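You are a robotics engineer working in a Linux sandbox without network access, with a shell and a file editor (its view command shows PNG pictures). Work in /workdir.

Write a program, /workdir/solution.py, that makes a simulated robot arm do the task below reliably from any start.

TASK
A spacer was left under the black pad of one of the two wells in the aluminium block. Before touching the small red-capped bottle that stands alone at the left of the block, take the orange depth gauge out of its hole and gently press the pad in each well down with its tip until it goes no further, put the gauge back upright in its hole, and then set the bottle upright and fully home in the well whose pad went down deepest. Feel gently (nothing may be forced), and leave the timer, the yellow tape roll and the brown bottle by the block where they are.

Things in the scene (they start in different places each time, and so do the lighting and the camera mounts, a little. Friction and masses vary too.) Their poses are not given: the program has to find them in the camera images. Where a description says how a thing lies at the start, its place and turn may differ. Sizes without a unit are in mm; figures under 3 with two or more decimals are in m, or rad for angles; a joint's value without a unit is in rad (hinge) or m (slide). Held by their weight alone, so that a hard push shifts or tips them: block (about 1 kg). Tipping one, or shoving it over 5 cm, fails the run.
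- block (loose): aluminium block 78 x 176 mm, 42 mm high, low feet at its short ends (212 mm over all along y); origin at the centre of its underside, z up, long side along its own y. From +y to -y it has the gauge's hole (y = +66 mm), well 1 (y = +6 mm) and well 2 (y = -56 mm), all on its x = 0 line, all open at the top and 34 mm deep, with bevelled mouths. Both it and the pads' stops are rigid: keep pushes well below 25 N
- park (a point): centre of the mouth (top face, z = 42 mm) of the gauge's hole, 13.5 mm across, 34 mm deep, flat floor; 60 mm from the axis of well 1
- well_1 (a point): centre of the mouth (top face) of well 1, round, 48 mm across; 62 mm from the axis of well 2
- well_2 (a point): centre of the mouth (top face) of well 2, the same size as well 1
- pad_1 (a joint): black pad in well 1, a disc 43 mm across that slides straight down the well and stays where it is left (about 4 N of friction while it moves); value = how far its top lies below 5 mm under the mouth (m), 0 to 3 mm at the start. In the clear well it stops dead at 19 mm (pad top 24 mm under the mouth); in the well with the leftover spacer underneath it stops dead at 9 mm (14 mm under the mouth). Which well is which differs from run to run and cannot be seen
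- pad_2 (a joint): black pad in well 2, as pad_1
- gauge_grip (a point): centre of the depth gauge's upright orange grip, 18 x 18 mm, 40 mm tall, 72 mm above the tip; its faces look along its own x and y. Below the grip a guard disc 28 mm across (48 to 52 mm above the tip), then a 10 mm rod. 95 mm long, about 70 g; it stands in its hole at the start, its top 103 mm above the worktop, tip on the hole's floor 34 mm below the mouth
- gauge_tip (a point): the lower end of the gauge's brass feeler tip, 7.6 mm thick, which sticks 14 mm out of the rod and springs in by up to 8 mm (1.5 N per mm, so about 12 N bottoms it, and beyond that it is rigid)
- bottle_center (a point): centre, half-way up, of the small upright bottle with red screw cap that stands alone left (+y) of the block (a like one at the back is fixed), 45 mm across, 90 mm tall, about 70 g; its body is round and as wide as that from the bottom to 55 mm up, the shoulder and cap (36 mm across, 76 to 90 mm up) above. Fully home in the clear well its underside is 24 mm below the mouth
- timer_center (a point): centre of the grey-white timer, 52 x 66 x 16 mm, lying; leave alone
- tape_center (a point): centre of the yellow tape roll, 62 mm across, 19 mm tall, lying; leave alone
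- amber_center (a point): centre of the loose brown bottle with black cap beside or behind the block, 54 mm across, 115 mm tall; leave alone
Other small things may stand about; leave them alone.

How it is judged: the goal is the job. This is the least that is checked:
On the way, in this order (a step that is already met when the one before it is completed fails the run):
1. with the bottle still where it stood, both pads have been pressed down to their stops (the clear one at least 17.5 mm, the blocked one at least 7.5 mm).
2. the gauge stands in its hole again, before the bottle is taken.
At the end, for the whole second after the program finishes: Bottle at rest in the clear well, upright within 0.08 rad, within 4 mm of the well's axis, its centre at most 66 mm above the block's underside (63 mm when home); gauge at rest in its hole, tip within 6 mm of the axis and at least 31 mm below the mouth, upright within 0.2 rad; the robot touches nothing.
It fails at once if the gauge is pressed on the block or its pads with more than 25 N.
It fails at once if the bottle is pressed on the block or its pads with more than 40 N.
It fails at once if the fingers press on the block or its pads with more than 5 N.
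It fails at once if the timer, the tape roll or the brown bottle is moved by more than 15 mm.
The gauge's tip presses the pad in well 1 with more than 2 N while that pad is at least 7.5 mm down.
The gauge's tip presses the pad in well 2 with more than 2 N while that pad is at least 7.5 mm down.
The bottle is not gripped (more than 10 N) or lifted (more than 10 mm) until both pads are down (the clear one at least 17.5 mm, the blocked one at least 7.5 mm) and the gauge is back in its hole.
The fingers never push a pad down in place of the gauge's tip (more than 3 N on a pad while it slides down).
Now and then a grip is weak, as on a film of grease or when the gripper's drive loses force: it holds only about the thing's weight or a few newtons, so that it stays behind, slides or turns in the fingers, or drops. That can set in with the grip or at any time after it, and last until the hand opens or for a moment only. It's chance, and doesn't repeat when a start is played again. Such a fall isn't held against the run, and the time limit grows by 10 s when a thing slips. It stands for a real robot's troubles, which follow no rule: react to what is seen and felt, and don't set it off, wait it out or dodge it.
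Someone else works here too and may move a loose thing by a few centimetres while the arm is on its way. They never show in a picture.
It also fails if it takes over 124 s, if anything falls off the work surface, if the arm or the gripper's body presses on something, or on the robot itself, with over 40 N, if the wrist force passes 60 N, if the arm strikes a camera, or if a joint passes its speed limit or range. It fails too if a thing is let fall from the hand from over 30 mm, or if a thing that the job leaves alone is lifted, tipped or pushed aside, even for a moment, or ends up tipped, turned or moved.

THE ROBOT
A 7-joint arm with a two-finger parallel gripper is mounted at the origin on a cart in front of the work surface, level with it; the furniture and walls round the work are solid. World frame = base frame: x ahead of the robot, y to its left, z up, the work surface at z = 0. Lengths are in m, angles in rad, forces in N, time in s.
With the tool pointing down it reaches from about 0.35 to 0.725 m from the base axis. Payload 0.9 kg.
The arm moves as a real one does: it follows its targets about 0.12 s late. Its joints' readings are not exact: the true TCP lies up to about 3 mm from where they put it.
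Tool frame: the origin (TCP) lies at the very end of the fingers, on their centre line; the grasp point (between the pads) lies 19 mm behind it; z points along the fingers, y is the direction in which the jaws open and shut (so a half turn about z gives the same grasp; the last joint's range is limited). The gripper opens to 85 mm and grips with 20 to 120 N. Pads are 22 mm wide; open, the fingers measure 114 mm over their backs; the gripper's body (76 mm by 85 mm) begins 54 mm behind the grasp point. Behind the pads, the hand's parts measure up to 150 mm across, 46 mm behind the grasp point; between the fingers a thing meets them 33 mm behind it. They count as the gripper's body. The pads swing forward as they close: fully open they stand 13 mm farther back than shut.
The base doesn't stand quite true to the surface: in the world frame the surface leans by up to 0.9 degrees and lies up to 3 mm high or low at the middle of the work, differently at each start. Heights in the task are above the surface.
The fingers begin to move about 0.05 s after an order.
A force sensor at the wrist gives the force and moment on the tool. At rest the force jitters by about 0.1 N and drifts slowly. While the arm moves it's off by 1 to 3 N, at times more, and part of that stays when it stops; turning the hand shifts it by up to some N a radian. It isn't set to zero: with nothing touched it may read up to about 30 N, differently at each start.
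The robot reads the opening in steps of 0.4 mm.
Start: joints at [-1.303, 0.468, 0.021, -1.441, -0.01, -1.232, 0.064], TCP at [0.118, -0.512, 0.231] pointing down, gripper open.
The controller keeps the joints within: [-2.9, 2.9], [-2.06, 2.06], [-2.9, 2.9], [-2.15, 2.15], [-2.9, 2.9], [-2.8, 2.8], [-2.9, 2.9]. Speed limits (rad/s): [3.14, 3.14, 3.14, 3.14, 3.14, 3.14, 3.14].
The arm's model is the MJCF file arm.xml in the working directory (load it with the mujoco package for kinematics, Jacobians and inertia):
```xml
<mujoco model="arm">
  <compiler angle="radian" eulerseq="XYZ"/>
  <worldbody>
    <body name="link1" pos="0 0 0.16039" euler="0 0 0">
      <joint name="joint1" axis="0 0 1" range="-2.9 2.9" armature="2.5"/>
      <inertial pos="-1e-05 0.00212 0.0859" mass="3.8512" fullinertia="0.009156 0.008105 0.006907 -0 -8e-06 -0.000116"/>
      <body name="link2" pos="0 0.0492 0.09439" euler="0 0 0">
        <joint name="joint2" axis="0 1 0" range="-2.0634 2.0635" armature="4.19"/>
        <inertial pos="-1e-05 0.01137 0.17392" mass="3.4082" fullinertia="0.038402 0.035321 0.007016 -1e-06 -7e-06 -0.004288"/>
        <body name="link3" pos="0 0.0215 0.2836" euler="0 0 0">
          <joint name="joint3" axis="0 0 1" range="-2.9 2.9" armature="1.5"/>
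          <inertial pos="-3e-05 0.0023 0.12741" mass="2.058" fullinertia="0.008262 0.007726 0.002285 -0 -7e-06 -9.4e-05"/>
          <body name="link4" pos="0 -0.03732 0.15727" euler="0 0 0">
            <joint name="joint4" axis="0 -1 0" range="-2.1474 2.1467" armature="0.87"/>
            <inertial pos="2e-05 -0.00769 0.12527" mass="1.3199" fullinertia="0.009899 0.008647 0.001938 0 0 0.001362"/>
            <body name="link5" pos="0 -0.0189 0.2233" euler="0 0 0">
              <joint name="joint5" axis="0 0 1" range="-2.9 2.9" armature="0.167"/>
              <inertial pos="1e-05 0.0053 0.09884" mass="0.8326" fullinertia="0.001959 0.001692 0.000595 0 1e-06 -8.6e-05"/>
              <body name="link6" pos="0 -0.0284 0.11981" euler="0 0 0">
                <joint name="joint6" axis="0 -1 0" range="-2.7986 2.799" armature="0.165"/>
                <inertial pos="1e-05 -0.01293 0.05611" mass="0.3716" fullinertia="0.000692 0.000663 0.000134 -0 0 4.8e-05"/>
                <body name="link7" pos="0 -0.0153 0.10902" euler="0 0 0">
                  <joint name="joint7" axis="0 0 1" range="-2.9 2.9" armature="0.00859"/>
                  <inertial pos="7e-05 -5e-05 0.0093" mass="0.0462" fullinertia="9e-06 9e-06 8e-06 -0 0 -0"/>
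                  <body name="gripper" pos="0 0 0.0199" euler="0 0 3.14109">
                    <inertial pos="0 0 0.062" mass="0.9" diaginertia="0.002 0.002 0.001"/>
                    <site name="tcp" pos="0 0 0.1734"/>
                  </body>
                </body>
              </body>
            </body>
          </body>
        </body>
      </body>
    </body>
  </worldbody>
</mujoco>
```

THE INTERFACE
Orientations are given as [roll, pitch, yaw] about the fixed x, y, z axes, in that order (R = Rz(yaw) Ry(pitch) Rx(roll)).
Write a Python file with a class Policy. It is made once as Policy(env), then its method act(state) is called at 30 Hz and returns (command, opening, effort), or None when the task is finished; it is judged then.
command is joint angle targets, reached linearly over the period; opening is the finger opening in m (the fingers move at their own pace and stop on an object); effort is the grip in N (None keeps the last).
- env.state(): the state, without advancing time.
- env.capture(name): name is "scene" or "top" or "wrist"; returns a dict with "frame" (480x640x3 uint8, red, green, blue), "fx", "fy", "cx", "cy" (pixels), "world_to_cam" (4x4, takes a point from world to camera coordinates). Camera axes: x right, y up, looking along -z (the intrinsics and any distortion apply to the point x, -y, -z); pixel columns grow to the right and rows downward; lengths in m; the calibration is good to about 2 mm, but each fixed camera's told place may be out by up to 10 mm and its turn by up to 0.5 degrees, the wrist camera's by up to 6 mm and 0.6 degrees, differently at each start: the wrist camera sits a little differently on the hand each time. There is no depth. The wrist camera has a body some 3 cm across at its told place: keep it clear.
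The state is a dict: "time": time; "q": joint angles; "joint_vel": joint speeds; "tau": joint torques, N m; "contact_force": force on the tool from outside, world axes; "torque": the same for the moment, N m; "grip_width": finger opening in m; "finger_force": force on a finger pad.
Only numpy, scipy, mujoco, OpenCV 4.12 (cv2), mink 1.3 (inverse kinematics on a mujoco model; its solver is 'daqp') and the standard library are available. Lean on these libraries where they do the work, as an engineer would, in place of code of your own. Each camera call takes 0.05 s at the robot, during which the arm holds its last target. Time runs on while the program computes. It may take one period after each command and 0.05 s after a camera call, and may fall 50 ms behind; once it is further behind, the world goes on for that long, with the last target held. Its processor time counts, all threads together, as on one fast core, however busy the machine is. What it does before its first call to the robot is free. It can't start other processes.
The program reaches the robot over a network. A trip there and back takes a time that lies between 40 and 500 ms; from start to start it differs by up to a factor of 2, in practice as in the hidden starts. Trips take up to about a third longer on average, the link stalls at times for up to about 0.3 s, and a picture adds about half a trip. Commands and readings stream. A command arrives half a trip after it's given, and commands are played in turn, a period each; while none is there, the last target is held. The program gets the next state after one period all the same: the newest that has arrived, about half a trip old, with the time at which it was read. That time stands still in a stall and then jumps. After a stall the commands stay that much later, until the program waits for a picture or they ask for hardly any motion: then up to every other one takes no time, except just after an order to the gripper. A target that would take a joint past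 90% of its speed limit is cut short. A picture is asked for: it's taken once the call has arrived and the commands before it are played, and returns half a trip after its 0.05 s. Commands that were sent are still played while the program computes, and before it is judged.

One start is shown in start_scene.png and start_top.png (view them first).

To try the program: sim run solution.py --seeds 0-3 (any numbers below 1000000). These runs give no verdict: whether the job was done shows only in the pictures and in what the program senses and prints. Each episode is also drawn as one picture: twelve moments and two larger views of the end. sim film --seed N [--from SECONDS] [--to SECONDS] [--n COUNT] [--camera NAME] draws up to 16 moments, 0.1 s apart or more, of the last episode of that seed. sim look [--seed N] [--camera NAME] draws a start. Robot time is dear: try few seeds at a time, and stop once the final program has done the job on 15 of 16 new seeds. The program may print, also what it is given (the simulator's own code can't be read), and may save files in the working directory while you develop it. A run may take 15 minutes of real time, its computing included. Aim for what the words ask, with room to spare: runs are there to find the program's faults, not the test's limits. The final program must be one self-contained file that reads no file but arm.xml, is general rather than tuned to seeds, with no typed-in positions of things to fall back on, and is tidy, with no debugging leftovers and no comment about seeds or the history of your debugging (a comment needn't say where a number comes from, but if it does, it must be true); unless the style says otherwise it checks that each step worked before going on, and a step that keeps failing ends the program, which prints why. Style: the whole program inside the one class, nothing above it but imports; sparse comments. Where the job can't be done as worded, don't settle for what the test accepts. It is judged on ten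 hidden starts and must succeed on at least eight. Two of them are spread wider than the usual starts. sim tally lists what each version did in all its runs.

```bash
cd /workdir; ls -la; sim --help; nproc
```

View /workdir/start_scene.png

View /workdir/start_top.png

```text
total 908
drwxr-xr-x  3 agent agent   4096 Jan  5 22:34 .
drwxr-xr-x 23 root  root    4096 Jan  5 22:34 ..
-rw-r--r--  1 agent agent   2388 Jan  1  1970 arm.xml
drwxr-xr-x  2 agent agent   4096 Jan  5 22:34 pics
-rw-r--r--  1 agent agent 462594 Jan  1  1970 start_scene.png
-rw-r--r--  1 agent agent 448819 Jan  1  1970 start_top.png
usage: sim [-h] {run,look,film,tally} ...

positional arguments:
  {run,look,film,tally}

options:
  -h, --help            show this help message and exit
4
```

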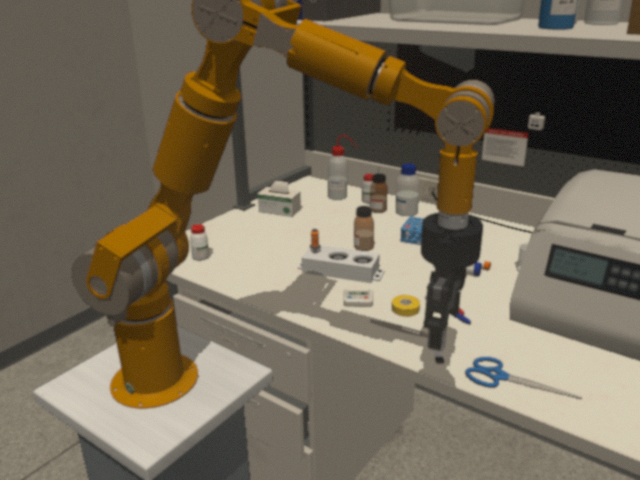

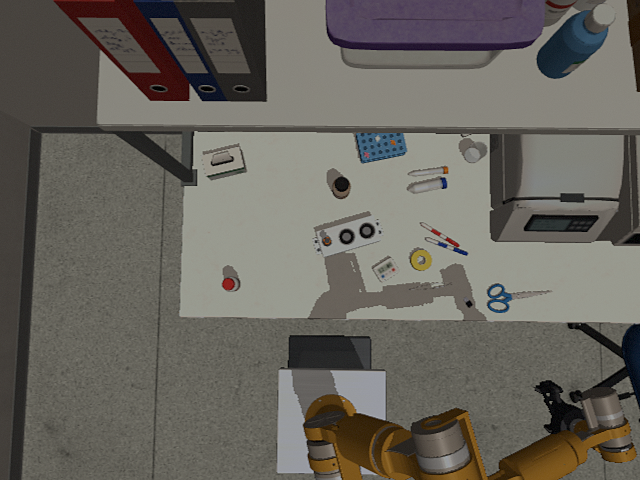

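```bash
cd /workdir; for c in run look film tally; do sim $c --help; done; cat arm.xml | head -5; ls pics; python -c "import matplotlib; print('mpl')"; for s in 1 2 3 4 5 6; do sim look --seed $s --camera top; done; sim look --seed 1 --camera wrist
```

```text
usage: sim run [-h] [--seeds SEEDS] [--film] program

positional arguments:
  program

options:
  -h, --help     show this help message and exit
  --seeds SEEDS
  --film
usage: sim look [-h] [--seed SEED] [--camera CAMERA]

options:
  -h, --help       show this help message and exit
  --seed SEED
  --camera CAMERA
usage: sim film [-h] [--seed SEED] [--from START] [--to STOP] [--n N]
                [--camera CAMERA]

options:
  -h, --help       show this help message and exit
  --seed SEED
  --from START
  --to STOP
  --n N
  --camera CAMERA
usage: sim tally [-h] [program]

positional arguments:
  program

options:
  -h, --help  show this help message and exit
<mujoco model="arm">
  <compiler angle="radian" eulerseq="XYZ"/>
  <worldbody>
    <body name="link1" pos="0 0 0.16039" euler="0 0 0">
      <joint name="joint1" axis="0 0 1" range="-2.9 2.9" armature="2.5"/>
picture: /workdir/pics/look_1.png
picture: /workdir/pics/look_2.png
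picture: /workdir/pics/look_3.png
picture: /workdir/pics/look_4.png
picture: /workdir/pics/look_5.png
picture: /workdir/pics/look_6.png
picture: /workdir/pics/look_7.png
Traceback (most recent call last):
  File "<string>", line 1, in <module>
    import matplotlib; print('mpl')
    ^^^^^^^^^^^^^^^^^
ModuleNotFoundError: No module named 'matplotlib'
```

```bash
cd /workdir; python -c "
import cv2,numpy as np
im=[cv2.imread(f'pics/look_{i}.png') for i in range(1,8)]
print([i.shape for i in im])
c=[cv2.resize(i[100:340,160:520],None,fx=2,fy=2,interpolation=cv2.INTER_CUBIC) for i in im[:6]]
cv2.imwrite('m.png',np.vstack([np.hstack(c[i:i+2]) for i in (0,2,4)]))"
```

View /workdir/m.png

View /workdir/pics/look_7.png

```text
[(480, 640, 3), (480, 640, 3), (480, 640, 3), (480, 640, 3), (480, 640, 3), (480, 640, 3), (480, 640, 3)]
```

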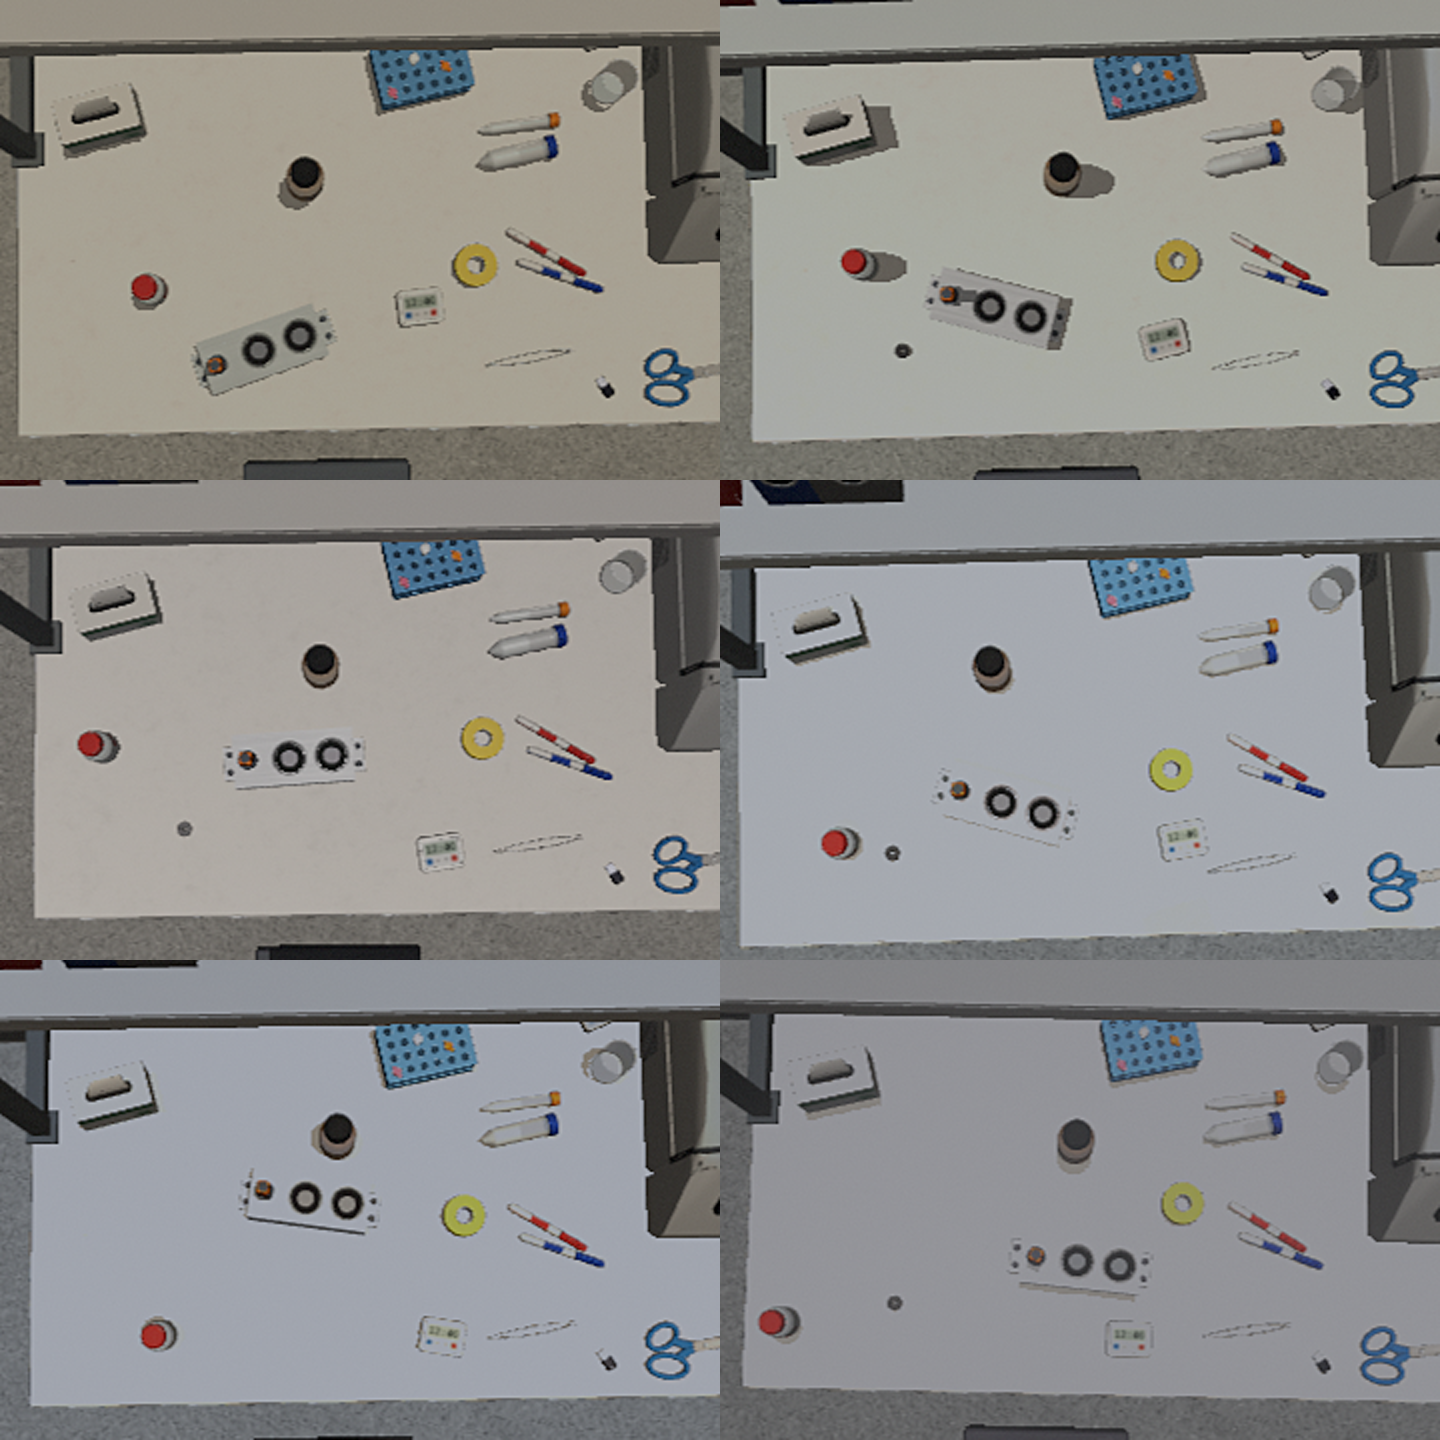

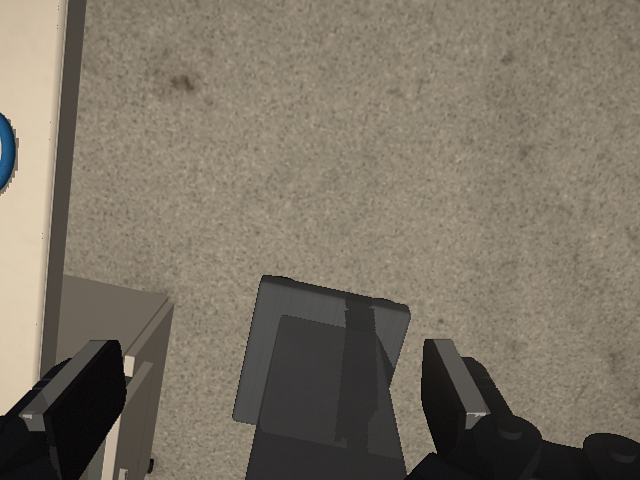

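```bash
cd /workdir; mkdir -p d; cat > p0.py <<'E'
import numpy as np, mujoco, pickle, time
class Policy:
    def __init__(s, env):
        s.env=env; s.n=0
        m=mujoco.MjModel.from_xml_path('arm.xml'); d=mujoco.MjData(m)
        st=env.state(); print(st)
        d.qpos[:]=st['q']; mujoco.mj_kinematics(m,d)
        T=np.eye(4); T[:3,:3]=d.site_xmat[0].reshape(3,3); T[:3,3]=d.site_xpos[0]
        np.set_printoptions(precision=4,suppress=True)
        print(T); o={}
        for c in ('top','scene','wrist'):
            im=env.capture(c); o[c]=im
            print(c,{k:v for k,v in im.items() if k not in('frame','world_to_cam')}, env.state()['time'])
            print(np.linalg.inv(im['world_to_cam']))
        print(np.linalg.inv(T)@np.linalg.inv(im['world_to_cam']))
        pickle.dump(o,open('d/p0_%d.pkl'%(time.time()*1000),'wb'))
    def act(s,st):
        s.n+=1
        print(round(st['time'],3),st['contact_force'],st['grip_width'],st['finger_force'])
        if s.n>8: return None
        return st['q'],0.085,None
E
sim run p0.py --seeds 1
```

```text
seed 1: ran (3.42 s)
  peaks (forces smoothed over 0.04 s; joint_speed as a share of its limit): {'wrist_N': 0.04, 'joint_speed': 0.0}
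  printed:
    {'time': 0.0, 'q': array([-1.30261002,  0.46905045,  0.02054861, -1.44199955, -0.00969153,
           -1.23199649,  0.06439949]), 'joint_vel': array([-0.00069866, -0.0004125 ,  0.00088378,  0.00566294,  0.00106747,
            0.0013342 ,  0.0002221 ]), 'tau': array([ 2.31376043e-01, -2.13330333e+01, -7.64591912e-01,  1.05517661e+01,
           -4.39517882e-01,  3.36665253e-03,  2.77339670e-02]), 'contact_force': array([  1.92523123, -11.92224113,  -5.45352531]), 'torque': array([ 0.03151012, -0.02367578,  0.04681381]), 'finger_force': 0.0, 'grip_width': 0.085417}
    [[ 0.2239 -0.9746 -0.0002  0.1175]
     [-0.9746 -0.2239  0.0013 -0.5114]
     [-0.0014 -0.0001 -1.      0.2307]
     [ 0.      0.      0.      1.    ]]
    top {'fx': 469.54377249005734, 'fy': 469.54377249005734, 'cx': 318.0132692050417, 'cy': 242.6562011256532} 0.3583
    [[-0.0191  0.999  -0.04    0.4494]
     [-0.9998 -0.0189  0.0048  0.0385]
     [ 0.004   0.04    0.9992  1.3822]
     [ 0.      0.      0.      1.    ]]
    scene {'fx': 600.924888959929, 'fy': 600.924888959929, 'cx': 316.90161355509593, 'cy': 228.91948240964095} 0.9417
    [[ 0.6158  0.3373 -0.712  -0.4938]
     [-0.7878  0.25   -0.5629 -0.7826]
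     [-0.0119  0.9076  0.4197  0.6859]
     [ 0.      0.      0.      1.    ]]
    wrist {'fx': 503.58187567930355, 'fy': 503.58187567930355, 'cx': 322.4021075874196, 'cy': 244.3132928855935} 1.525
    [[-0.9745  0.2148  0.0646  0.1224]
     [-0.2243 -0.9341 -0.2777 -0.5851]
     [ 0.0007 -0.2851  0.9585  0.3739]
     [ 0.      0.      0.      1.    ]]
    [[ 0.0003  0.9589  0.2838  0.0728]
     [ 1.     -0.0001 -0.0008  0.0117]
     [-0.0008  0.2838 -0.9589 -0.1433]
     [ 0.      0.      0.      1.    ]]
    1.525 [  1.9563 -11.866   -5.4205] 0.085417 0.0
    1.542 [  1.9517 -11.8177  -5.4267] 0.085417 0.0
    1.575 [  1.9533 -11.8527  -5.4894] 0.085417 0.0
    1.608 [  1.8654 -11.9033  -5.4833] 0.085417 0.0
    1.658 [  1.991  -11.9013  -5.5403] 0.085417 0.0
    1.692 [  1.8543 -11.861   -5.4326] 0.085417 0.0
    1.717 [  1.9142 -11.8527  -5.402 ] 0.085417 0.0
    1.75 [  1.8893 -11.8702  -5.3877] 0.085417 0.0
    1.783 [  1.9093 -11.8667  -5.4666] 0.085417 0.0
seed 1 drawn, picture: /workdir/pics/film_1_1.png
1 run
```

```bash
cd /workdir; python -c "
import cv2,numpy as np,pickle,glob
o=pickle.load(open(glob.glob('d/p0*')[0],'rb'))
cv2.imwrite('m.png',np.hstack([o['scene']['frame'],o['top']['frame']])[:,:,::-1])
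"; sim look --seed 5 --camera scene
```

View /workdir/m.png

```text
picture: /workdir/pics/look_8.png
```

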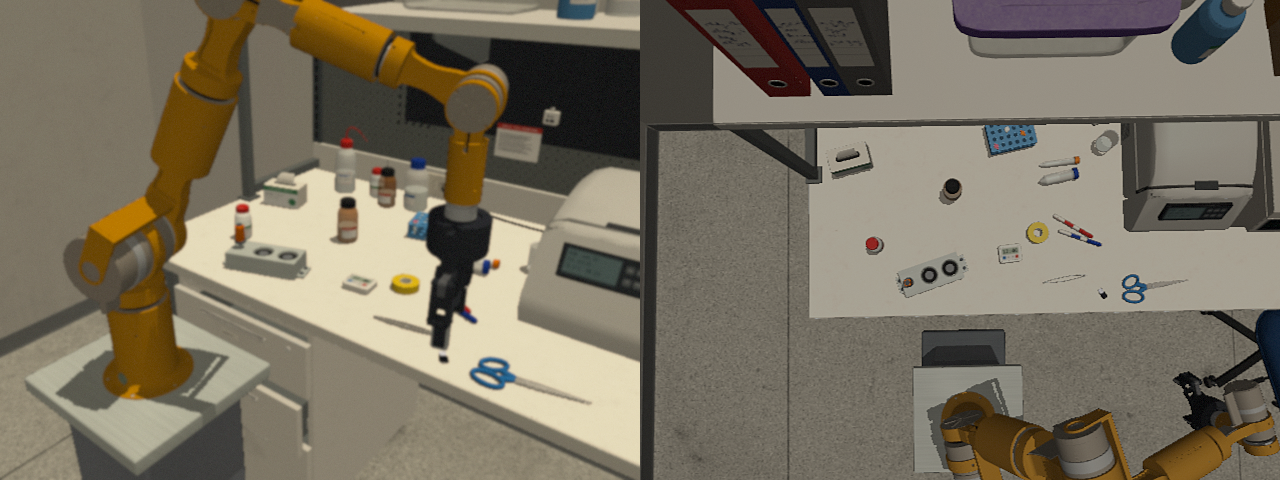

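```bash
cd /workdir; cat > t.py <<'E'
import cv2,numpy as np,pickle,glob
np.set_printoptions(precision=3,suppress=True)
o=pickle.load(open(glob.glob('d/p0*')[0],'rb'))
def ray(c,u,v):
    im=o[c];T=np.linalg.inv(im['world_to_cam']);return T[:3,3],T[:3,:3]@[(u-im['cx'])/im['fx'],-(v-im['cy'])/im['fy'],-1]
def at(c,u,v,z):
    p,d=ray(c,u,v);return p+d*(z-p[2])/d[2]
for z in(.4,.45,.5,.55,.6):print(at('top',320,118,z),at('scene',500,16,z))
for z in (0,.1,.2,.25): print('centri',at('top',485,230,z),at('top',490,190,z),at('scene',520,320,z))
print(at('top',170,316,0),at('top',234,244,.09),at('top',289,275,.04),at('top',310,268,.04),at('top',312,187,.115), at('top',312,219,.04), at('top',186,281,.09))
E
python t.py
```

```text
[0.753 0.025 0.4  ] [2.37  0.373 0.4  ]
[0.737 0.025 0.45 ] [1.869 0.171 0.45 ]
[0.722 0.026 0.5  ] [ 1.368 -0.031  0.5  ]
[0.706 0.027 0.55 ] [ 0.867 -0.233  0.55 ]
[0.691 0.027 0.6  ] [ 0.366 -0.435  0.6  ]
centri [ 0.533 -0.462  0.   ] [ 0.651 -0.481  0.   ] [ 0.568 -0.466  0.   ]
centri [ 0.527 -0.426  0.1  ] [ 0.637 -0.443  0.1  ] [ 0.413 -0.513  0.1  ]
centri [ 0.521 -0.389  0.2  ] [ 0.622 -0.406  0.2  ] [ 0.258 -0.559  0.2  ]
centri [ 0.518 -0.371  0.25 ] [ 0.615 -0.387  0.25 ] [ 0.181 -0.582  0.25 ]
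[0.298 0.469 0.   ] [0.502 0.264 0.09 ] [0.412 0.117 0.04 ] [0.431 0.056 0.04 ] [0.651 0.046 0.115] [0.571 0.048 0.04 ] [0.403 0.396 0.09 ]
```

```bash
cd /workdir; cat > p1.py <<'E'
import numpy as np, mujoco, pickle, time, mink, cv2
from scipy.spatial.transform import Rotation, Slerp
class Policy:
    DT=1/30
    def __init__(self, env):
        self.env=env
        self.model=mujoco.MjModel.from_xml_path('arm.xml'); self.data=mujoco.MjData(self.model)
        self.cfg=mink.Configuration(self.model)
        self.task=mink.FrameTask('tcp','site',1.0,0.5)
        self.posture=mink.PostureTask(self.model,cost=np.array([0,0,1,0,1,0,0])*5e-3+1e-5)
        self.posture.set_target(np.zeros(7))
        self.state=env.state(); self.q=self.state['q'].copy(); self.cfg.update(self.q)
        T=self.fk(self.q); self.pos=T[:3,3]; self.rot=T[:3,:3]
        self.opening=.085; self.effort=40
        self.pics=[]; self.log=[]
        self.script=self.run()
    def fk(self,q):
        self.data.qpos[:]=q; mujoco.mj_kinematics(self.model,self.data)
        T=np.eye(4); T[:3,:3]=self.data.site_xmat[0].reshape(3,3); T[:3,3]=self.data.site_xpos[0]; return T
    def act(self,st):
        self.state=st
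        try: next(self.script)
        except StopIteration:
            pickle.dump((self.pics,self.log),open('d/p1_%d.pkl'%(time.time()*1000),'wb')); return None
        self.log.append((st,self.pos.copy(),self.fk(st['q']),self.opening))
        return self.q.copy(),self.opening,self.effort
    def aim(self,p,R):
        self.task.set_target(mink.SE3.from_rotation_and_translation(mink.SO3.from_matrix(R),p))
        for _ in range(3):
            self.cfg.integrate_inplace(mink.solve_ik(self.cfg,[self.task,self.posture],1.0,'daqp',1e-6),1.0)
        self.q=self.cfg.q.copy(); self.pos=np.array(p); self.rot=R
    def down(self,yaw): return Rotation.from_euler('xyz',[np.pi,0,yaw]).as_matrix()
    def move(self,p,R,v=.25):
        p0,R0=self.pos,self.rot; w=Rotation.from_matrix(R@R0.T).as_rotvec(); p=np.array(p)
        n=int(max(np.linalg.norm(p-p0)/v,np.linalg.norm(w)/1.1,.5)/self.DT)
        for i in range(1,n+1):
            s=i/n; s=s**3*(10-15*s+6*s*s)
            self.aim(p0+s*(p-p0),Rotation.from_rotvec(s*w).as_matrix()@R0); yield
    def wait(self,t):
        for _ in range(int(t/self.DT)): yield
    def cap(self,n):
        im=self.env.capture(n); im['name']=n; im['T']=self.fk(self.env.state()['q']); im['st']=self.env.state(); im['cmd']=self.pos.copy(); self.pics.append(im); return im
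    def at(self,im,uv,z):
        T=np.linalg.inv(im['world_to_cam']); d=T[:3,:3]@[(uv[0]-im['cx'])/im['fx'],-(uv[1]-im['cy'])/im['fy'],-1]
        return T[:3,3]+d*(z-T[2,3])/d[2]
    def run(self):
        im=self.cap('top'); g=im['frame'].max(2).astype(np.float32)
        r=np.hypot(*np.mgrid[-10:11,-10:11]); t=np.where((r>4)&(r<8),0,1).astype(np.float32)
        s=cv2.matchTemplate(g,t,cv2.TM_CCOEFF_NORMED); s[:150]=0; s[310:]=0; s[:,:180]=0; s[:,440:]=0
        P=[]
        for k in range(2):
            _,m,_,l=cv2.minMaxLoc(s); cv2.circle(s,l,10,0,-1); P.append(self.at(im,np.add(l,10),.04)); print(m,P[-1])
        P.sort(key=lambda p:-p[1]); e=P[0]-P[1]; e/=np.linalg.norm(e); yaw=np.arctan2(-e[0],e[1])
        f=im['frame'].astype(int); red=((f[...,0]>2*f[...,1])&(f[...,0]>2*f[...,2])&(f[...,0]>90)).astype(np.uint8); red[:150]=0; red[320:]=0
        n,l,stt,c=cv2.connectedComponentsWithStats(red); b=self.at(im,c[1+stt[1:,4].argmax()],.09); print(b)
        c=P[0]
        yield from self.move([.38,-.2,.24],self.down(-.5),.3)
        for dy,z,back in ((0,.2,.02),(-1.4,.15,.01),(0,.13,.03),(1.4,.15,.04),(0,.13,.03)):
            R=self.down(yaw+dy); p=c-R[:,0]*back; p[2]=z
            yield from self.move(p,R); yield from self.wait(.4); self.cap('wrist')
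        p=c+e*.06; p[2]=.125
        yield from self.move(p,R); yield from self.wait(.4); self.cap('wrist')
        for o in (.036,.018,0,.085):
            self.opening=o; yield from self.wait(1); self.cap('wrist')
        p=b-R[:,0]*.02; p[2]=.15
        yield from self.move(p,R); yield from self.wait(.4); self.cap('wrist')
E
sim run p1.py --seeds 1-2; python -c "
import cv2,numpy as np,pickle,glob
np.set_printoptions(precision=4,suppress=True)
for k,f in enumerate(sorted(glob.glob('d/p1*'))):
    P,L=pickle.load(open(f,'rb'))
    im=[p['frame'][:,:,::-1] for p in P]
    cv2.imwrite(f'm{k}.png',np.vstack([np.hstack(im[i:i+3]) for i in (0,3,6,9)]))
    for p in P[1:]: 
        M=np.linalg.inv(p['T'])@np.linalg.inv(p['world_to_cam']); print(p['st']['time'],M[:3,3],M[:3,2],p['T'][:3,3]-p['cmd'],p['st']['contact_force'],p['st']['grip_width'],p['fx'],p['cx'])
"
```

View /workdir/m0.png

```text
seed 1: ran (23.16 s)
  peaks (forces smoothed over 0.04 s; joint_speed as a share of its limit): {'wrist_N': 2.2, 'joint_speed': 0.66}
  printed:
    0.8644742965698242 [0.41229496 0.11662018 0.04      ]
    0.8472838401794434 [0.43113728 0.05922409 0.04      ]
    [0.50368706 0.27021962 0.09      ]
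seed 2: ran (22.32 s)
  peaks (forces smoothed over 0.04 s; joint_speed as a share of its limit): {'wrist_N': 1.96, 'joint_speed': 0.66}; upsets: ['bottle was moved 19 mm at 12.9 s']
  printed:
    0.888408362865448 [0.48162591 0.04297189 0.04      ]
    0.8490923643112183 [0.49818218 0.10410352 0.04      ]
    [0.56592273 0.29292312 0.09      ]
seed 1 drawn, picture: /workdir/pics/film_3_1.png
seed 2 drawn, picture: /workdir/pics/film_3_2.png
2 run
3.7417 [ 0.0726  0.0121 -0.1431] [ 0.2843 -0.0006 -0.9587] [-0.     -0.0004  0.0001] [ -0.4416  -3.2298 -18.0636] 0.08504400000000001 503.58187567930355 322.4021075874196
5.8583 [ 0.072   0.0117 -0.1432] [ 0.2846 -0.001  -0.9587] [0.     0.0003 0.0001] [ -0.9038  -5.3582 -17.9177] 0.08504400000000001 503.58187567930355 322.4021075874196
7.9583 [ 0.0727  0.012  -0.1427] [ 0.2849 -0.001  -0.9586] [ 0.0001 -0.0002 -0.0001] [ -0.5774  -3.1024 -18.1588] 0.08504400000000001 503.58187567930355 322.4021075874196
10.0917 [ 0.0727  0.0115 -0.1429] [ 0.2846 -0.0009 -0.9587] [-0.0001  0.0002 -0.0001] [ -2.6485  -2.5164 -18.1711] 0.08504400000000001 503.58187567930355 322.4021075874196
12.225 [ 0.0728  0.0119 -0.1434] [ 0.2839 -0.0004 -0.9588] [0.0001 0.0001 0.0002] [ -0.3719  -3.1383 -18.2003] 0.08504400000000001 503.58187567930355 322.4021075874196
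13.5583 [ 0.0724  0.0119 -0.1427] [ 0.2849 -0.0012 -0.9586] [-0.0002  0.0001 -0.0002] [ -0.7507  -3.1432 -18.0894] 0.08504400000000001 503.58187567930355 322.4021075874196
14.9833 [ 0.0726  0.0117 -0.143 ] [ 0.2845 -0.0009 -0.9587] [-0.      0.0001 -0.    ] [ -0.6528  -3.0919 -18.1783] 0.036181 503.58187567930355 322.4021075874196
16.5 [ 0.0726  0.0117 -0.143 ] [ 0.2845 -0.0009 -0.9587] [0.     0.0001 0.    ] [ -0.4802  -3.0609 -18.1186] 0.017904 503.58187567930355 322.4021075874196
17.9 [ 0.0726  0.0117 -0.143 ] [ 0.2845 -0.0009 -0.9587] [0.     0.0001 0.    ] [ -0.6512  -2.9737 -18.1205] 0.0 503.58187567930355 322.4021075874196
19.4833 [ 0.0726  0.0117 -0.143 ] [ 0.2845 -0.0009 -0.9587] [0.     0.0001 0.    ] [ -0.6468  -2.9141 -18.1167] 0.08504400000000001 503.58187567930355 322.4021075874196
20.8917 [ 0.0725  0.0118 -0.1428] [ 0.2848 -0.0012 -0.9586] [ 0.0002 -0.0006  0.0006] [ -0.6449  -3.1284 -18.1828] 0.08504400000000001 503.58187567930355 322.4021075874196
3.8417 [ 0.0724  0.0122 -0.143 ] [ 0.2846 -0.0006 -0.9586] [-0.     -0.0004  0.    ] [ 2.5984 -4.8838 -5.5907] 0.08504400000000001 503.58187567930355 322.4021075874196
6.0417 [ 0.0726  0.0115 -0.1432] [ 0.2844 -0.0004 -0.9587] [ 0.0002 -0.      0.0001] [  2.7454 -11.0104  -5.2822] 0.08504400000000001 503.58187567930355 322.4021075874196
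8.2583 [ 0.0726  0.0114 -0.1427] [ 0.2852 -0.0011 -0.9585] [ 0.     -0.     -0.0001] [ 2.6351 -5.0671 -5.2828] 0.08504400000000001 503.58187567930355 322.4021075874196
10.4667 [ 0.0725  0.0115 -0.1432] [ 0.2844 -0.0014 -0.9587] [-0.0001 -0.0001  0.    ] [-3.1392 -4.3298 -5.357 ] 0.08504400000000001 503.58187567930355 322.4021075874196
12.6667 [ 0.0728  0.012  -0.1428] [ 0.285  -0.0007 -0.9585] [ 0.0001 -0.0001 -0.    ] [ 2.5485 -4.994  -5.1422] 0.08504400000000001 503.58187567930355 322.4021075874196
14.0667 [ 0.0724  0.0118 -0.1432] [ 0.2841 -0.0008 -0.9588] [-0.0002  0.0003  0.    ] [ 2.5651 -5.064  -5.4547] 0.08504400000000001 503.58187567930355 322.4021075874196
15.625 [ 0.0726  0.0117 -0.143 ] [ 0.2845 -0.0009 -0.9587] [ 0.     -0.0001  0.    ] [ 2.632  -4.9934 -5.619 ] 0.036181 503.58187567930355 322.4021075874196
17.1083 [ 0.0726  0.0117 -0.143 ] [ 0.2845 -0.0009 -0.9587] [ 0.     -0.0001  0.    ] [ 2.4394 -5.0493 -5.439 ] 0.017904 503.58187567930355 322.4021075874196
18.6417 [ 0.0726  0.0117 -0.143 ] [ 0.2845 -0.0009 -0.9587] [ 0.     -0.0001  0.    ] [ 2.5432 -5.018  -5.4403] 0.0 503.58187567930355 322.4021075874196
20.2583 [ 0.0726  0.0117 -0.143 ] [ 0.2845 -0.0009 -0.9587] [ 0.     -0.0001  0.    ] [ 2.3821 -5.0597 -5.4799] 0.08504400000000001 503.58187567930355 322.4021075874196
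21.7 [ 0.0723  0.0118 -0.1427] [ 0.2853 -0.0011 -0.9584] [-0.0001 -0.0005 -0.0003] [ 2.553  -5.0862 -5.251 ] 0.08504400000000001 503.58187567930355 322.4021075874196
```

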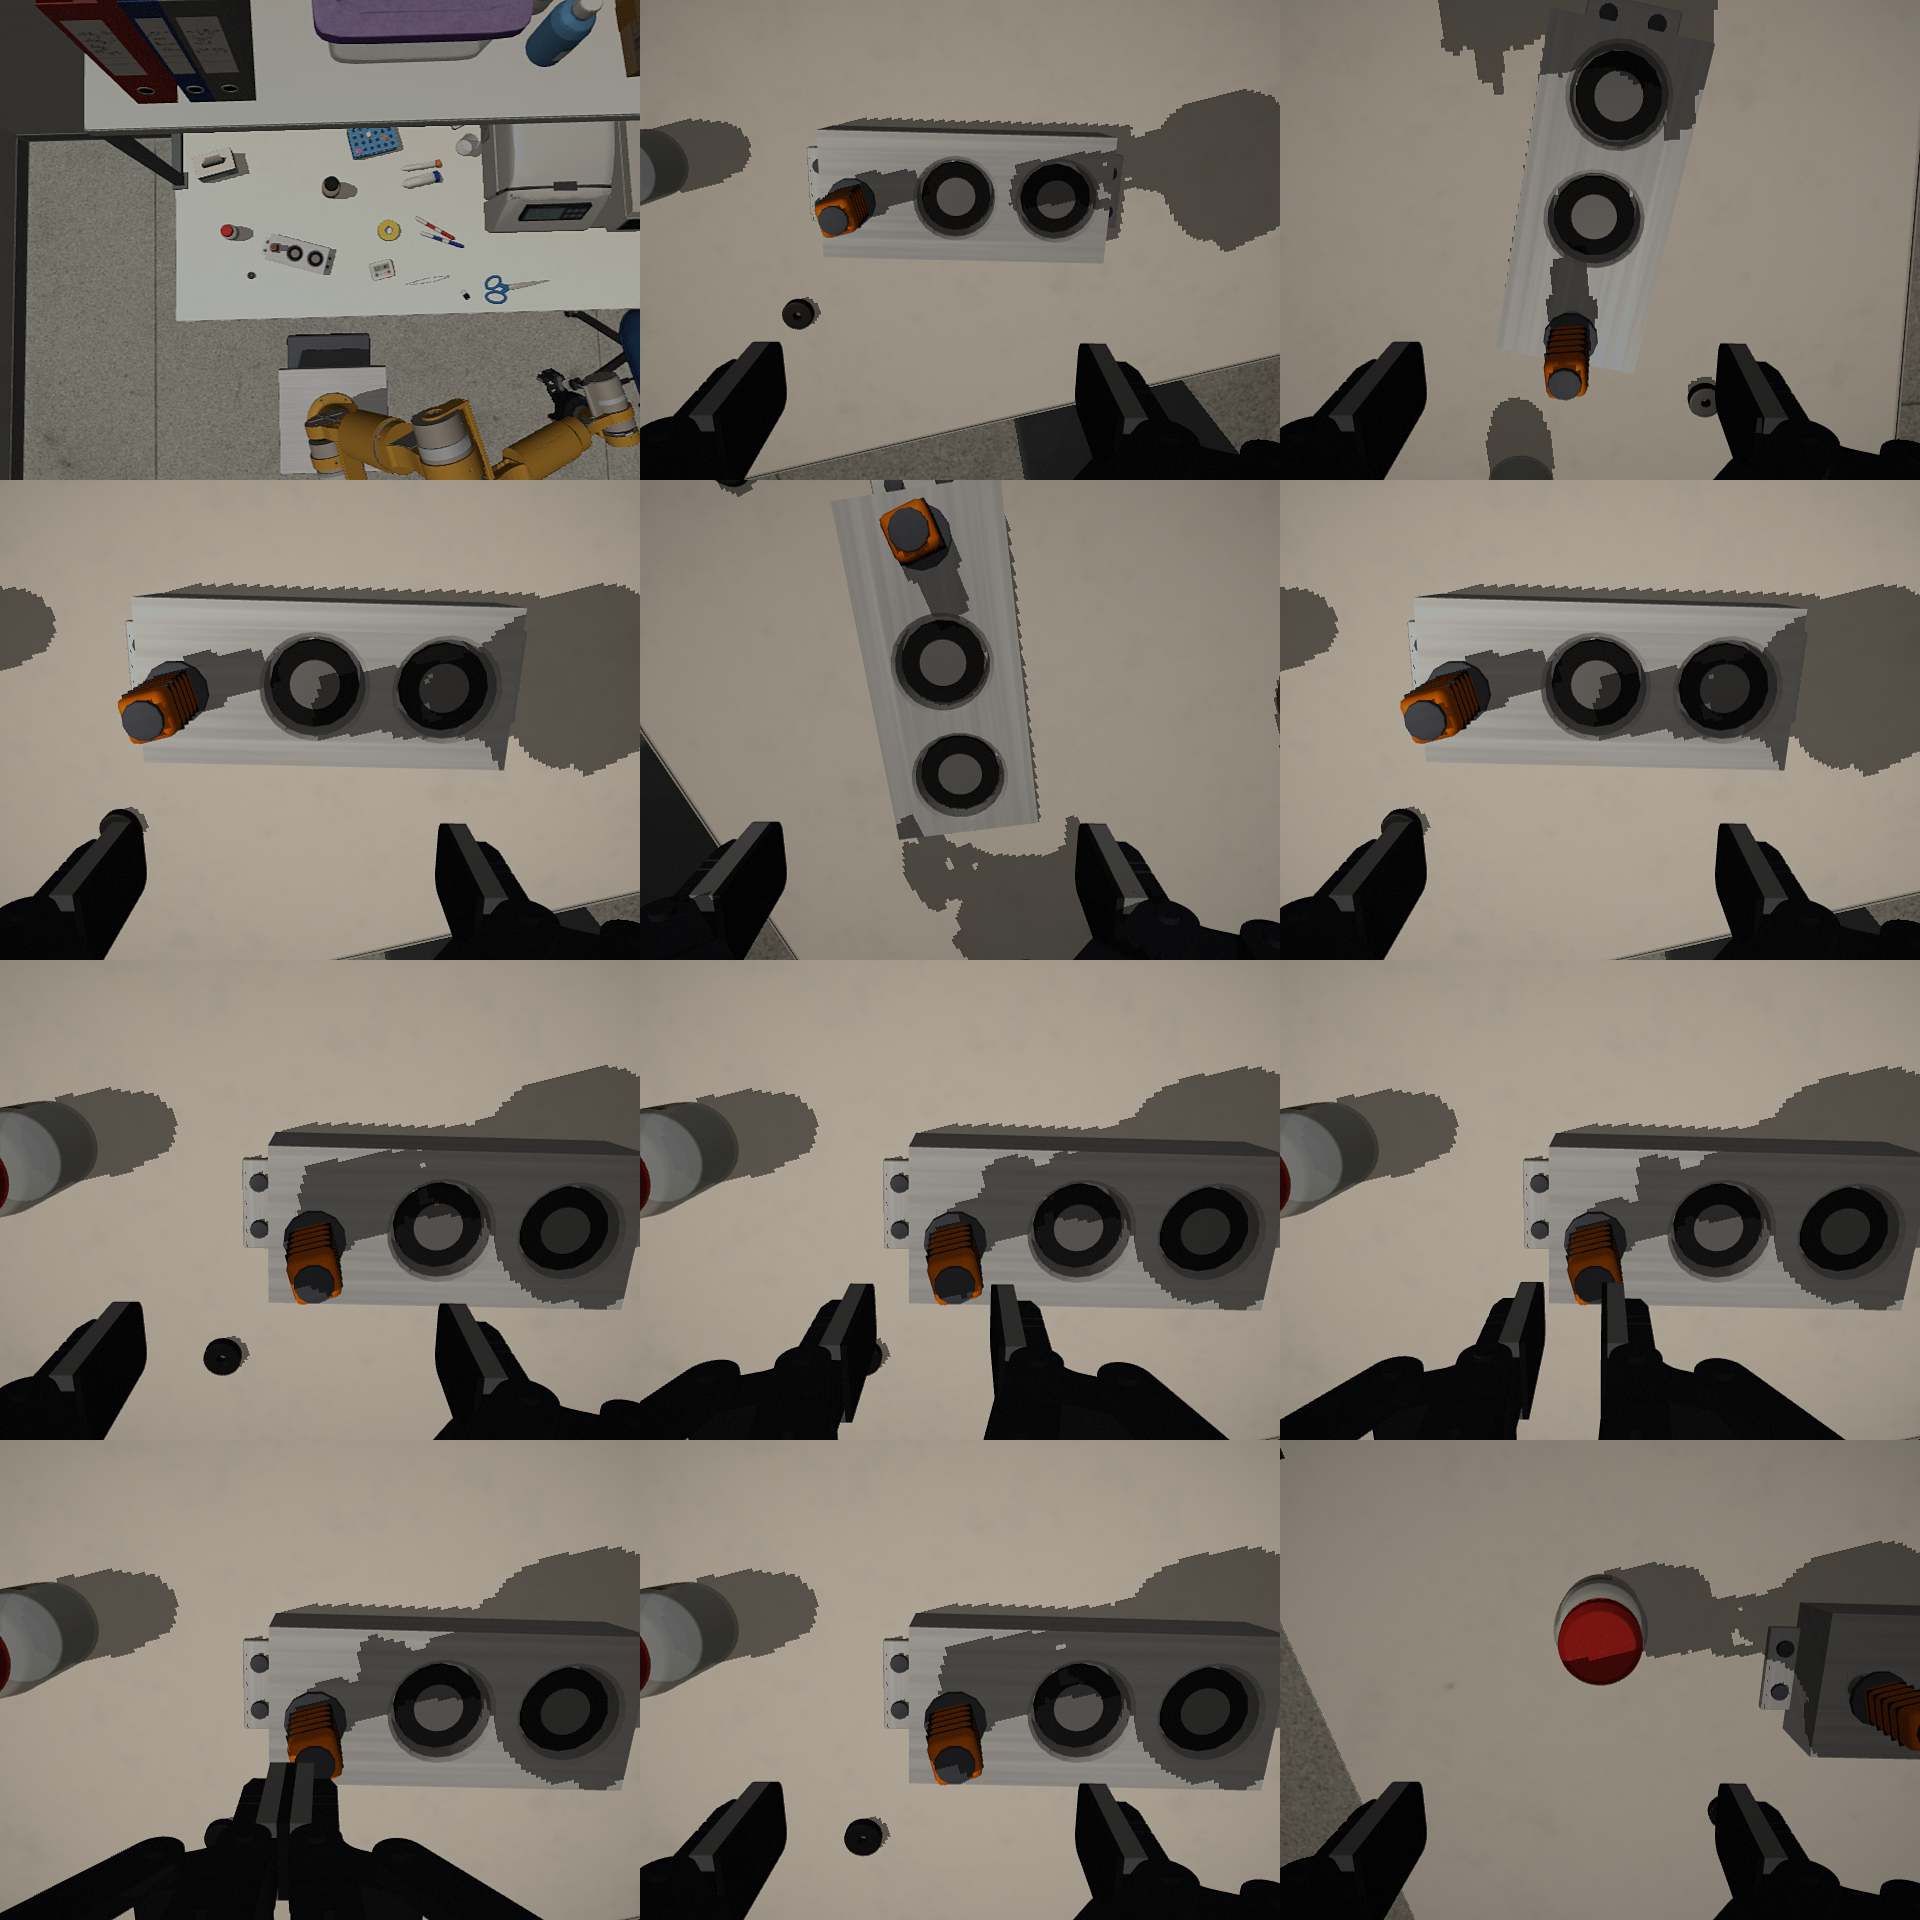

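```bash
cd /workdir; cat > t.py <<'E'
import cv2,numpy as np,pickle,glob,time
from scipy.optimize import least_squares
from scipy.spatial.transform import Rotation as Ro
np.set_printoptions(precision=2,suppress=True,linewidth=150)
def proj(im,P,W=None):
    W=im['world_to_cam'] if W is None else W
    c=P@W[:3,:3].T+W[:3,3]; return np.stack([im['cx']-im['fx']*c[...,0]/c[...,2],im['cy']+im['fy']*c[...,1]/c[...,2]],-1)
def samp(im,img,P):
    uv=proj(im,P).astype(np.float32); return cv2.remap(img,uv[...,0],uv[...,1],cv2.INTER_LINEAR,borderMode=cv2.BORDER_REPLICATE)
def circle(im,img,c,r,span):
    a=np.linspace(0,2*np.pi,72,endpoint=False); d=np.c_[np.cos(a),np.sin(a),0*a]
    for sp in (span,.002):
        rr=np.arange(r-sp,r+sp,.0001)
        s=samp(im,img,c+d[:,None]*rr[None,:,None]); s=cv2.GaussianBlur(s,(15,1),3); g=-np.gradient(s,axis=1)
        e=c[:2]+d[:,:2]*rr[g.argmax(1)][:,None]
        f=least_squares(lambda x:np.linalg.norm(e-x[:2],axis=1)-x[2],[*c[:2],r],loss='cauchy',f_scale=.0003,x_scale=.001)
        c=np.r_[f.x[:2],c[2]]; r=f.x[2]
    return c,r,np.median(abs(f.fun))
Z=[]
for k,f in enumerate(sorted(glob.glob('d/p1*'))):
    P,L=pickle.load(open(f,'rb'))
    G=[[[.498,.104],[.4816,.043]],[[.4123,.1166],[.431,.059]]][k]
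    obs=[]
    for im in P[1:7]:
        g=im['frame'].astype(np.float32).mean(2); lg=np.log(g+8)
        for j in (0,1):
            ax=np.arange(-50,51)*.001; grid=np.stack(np.broadcast_arrays(G[j][0]+ax[:,None],G[j][1]+ax[None],.0355),-1)
            r=np.hypot(*np.mgrid[-27:28,-27:28]); t=np.where((r>12)&(r<21.5),0,1).astype(np.float32)
            s=cv2.matchTemplate(samp(im,lg,grid),t,cv2.TM_CCOEFF_NORMED); _,m,_,l=cv2.minMaxLoc(s); c=grid[l[1]+27,l[0]+27]
            c,r,e=circle(im,g,c,.012,.004); print(j,round(m,2),c*1e3,round(r*1e3,2),round(e*1e3,2))
            obs.append((im,j,proj(im,c)))
    def res(x,nf=0):
        E=np.eye(4); E[:3,:3]=Ro.from_rotvec(x[3:6]*1e-3).as_matrix(); E[:3,3]=x[:3]*1e-3
        pts=x[6:12].reshape(2,3)*1e-3; o=[]
        for im,j,uv in obs:
            p=proj(im,pts[j],E@im['world_to_cam']); c=np.array([im['cx'],im['cy']]); n=(p-c)/500
            o.append(c+(p-c)*(1+x[12]/100+x[13]/100*n@n)-uv)
        return np.r_[np.ravel(o)/.3,x[:3]/4,x[3:6]/6,(np.linalg.norm((pts[0]-pts[1])[:2])-.062)/.0001,x[12:]/nf]
    for nf in (.001,3):
        s=least_squares(res,np.r_[np.zeros(6),np.c_[np.array(G)*1e3,[35,35]].ravel(),0,0],args=(nf,))
        print(s.x); print(np.sqrt(np.diag(np.linalg.inv(s.jac.T@s.jac)))); print(s.fun[:24]*.3)
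    Z.append(np.hstack([cv2.resize(P[i]['frame'][y:y+160,x:x+160,::-1],None,fx=3,fy=3,interpolation=cv2.INTER_CUBIC) for i,x,y in((4,200,0),(6,230,230),(6,360,190),(11,240,110))]))
cv2.imwrite('m.png',np.vstack(Z))
E
python t.py
```

View /workdir/m.png

```text
0 0.9 [488.6   97.91  35.5 ] 12.02 0.08
1 0.85 [470.58  38.42  35.5 ] 12.02 0.09
0 0.88 [490.84 104.54  35.5 ] 12.03 0.0
1 0.86 [472.9   45.08  35.5 ] 12.0 0.06
0 0.86 [488.47  97.84  35.5 ] 12.03 0.01
1 0.85 [470.42  38.29  35.5 ] 12.03 0.01
0 0.9 [494.92  94.18  35.5 ] 12.0 0.02
1 0.89 [476.96  34.7   35.5 ] 11.98 0.02
0 0.86 [488.47  97.83  35.5 ] 12.02 0.01
1 0.85 [470.43  38.31  35.5 ] 12.03 0.02
0 0.85 [487.96  98.2   35.5 ] 12.01 0.02
1 0.92 [469.86  38.62  35.5 ] 12.01 0.02
[  3.65  -4.69  -1.39   1.21   2.3   -8.56 493.71  99.77  35.65 476.31  40.22  35.99  -0.    -0.  ]
[0.51 1.24 3.83 1.95 1.94 1.63 0.09 0.08 4.01 0.14 0.1  4.01 0.   0.  ]
[ 0.14  0.05  0.09  0.04 -0.16  0.06 -0.16  0.18  0.14  0.01 -0.    0.   -0.17 -0.19 -0.16 -0.09  0.11  0.03  0.02  0.01  0.09 -0.07  0.05 -0.05]
[  3.51  -4.31  -1.28   1.75   1.71  -8.36 493.71  99.77  37.41 476.3   40.23  37.81  -0.71  -0.32]
[0.59 1.45 3.84 2.24 2.28 1.72 0.09 0.08 5.35 0.14 0.11 5.4  1.45 1.07]
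[ 0.19  0.06  0.02  0.06 -0.15  0.06 -0.18  0.17  0.11  0.01  0.04  0.02 -0.18 -0.19 -0.14 -0.11  0.08  0.02  0.06  0.02  0.1  -0.08  0.03 -0.05]
0 0.86 [418.89 107.38  35.5 ] 12.13 0.01
1 0.83 [438.26  47.54  35.5 ] 12.12 0.02
0 0.86 [423.87 109.99  35.5 ] 12.16 0.01
1 0.83 [443.31  50.04  35.5 ] 12.15 0.01
0 0.86 [418.97 106.83  35.5 ] 12.18 0.02
1 0.82 [438.36  46.71  35.5 ] 12.19 0.01
0 0.79 [420.87 101.37  35.5 ] 12.16 0.02
1 0.83 [440.33  41.18  35.5 ] 12.21 0.01
0 0.85 [418.96 106.83  35.5 ] 12.18 0.01
1 0.82 [438.36  46.7   35.5 ] 12.18 0.02
0 0.82 [418.64 106.07  35.5 ] 12.16 0.02
1 0.8 [438.04  45.98  35.5 ] 12.17 0.05
[ -0.77  -3.04  -0.62   0.47   7.6   -0.8  423.06 105.43  38.34 442.4   46.43  39.37   0.    -0.  ]
[0.49 1.24 3.83 1.87 1.88 1.59 0.08 0.08 4.03 0.13 0.11 4.01 0.   0.  ]
[ 0.11  0.13  0.01  0.2  -0.17 -0.16 -0.32  0.06  0.14  0.1  -0.07  0.08 -0.03 -0.3   0.03 -0.27  0.12  0.09 -0.12  0.07  0.18 -0.08  0.13  0.07]
[ -0.8   -3.07  -0.64   0.29   7.43  -0.51 423.04 105.44  38.07 442.37  46.45  39.16   0.2   -0.52]
[0.59 1.36 3.83 2.27 2.24 1.7  0.09 0.08 5.07 0.14 0.12 5.11 1.3  1.  ]
[ 0.11  0.11  0.08  0.19 -0.16 -0.15 -0.32  0.09  0.12  0.09 -0.04  0.08 -0.07 -0.35  0.04 -0.2   0.09  0.08 -0.09  0.07  0.24 -0.09  0.03  0.07]
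```

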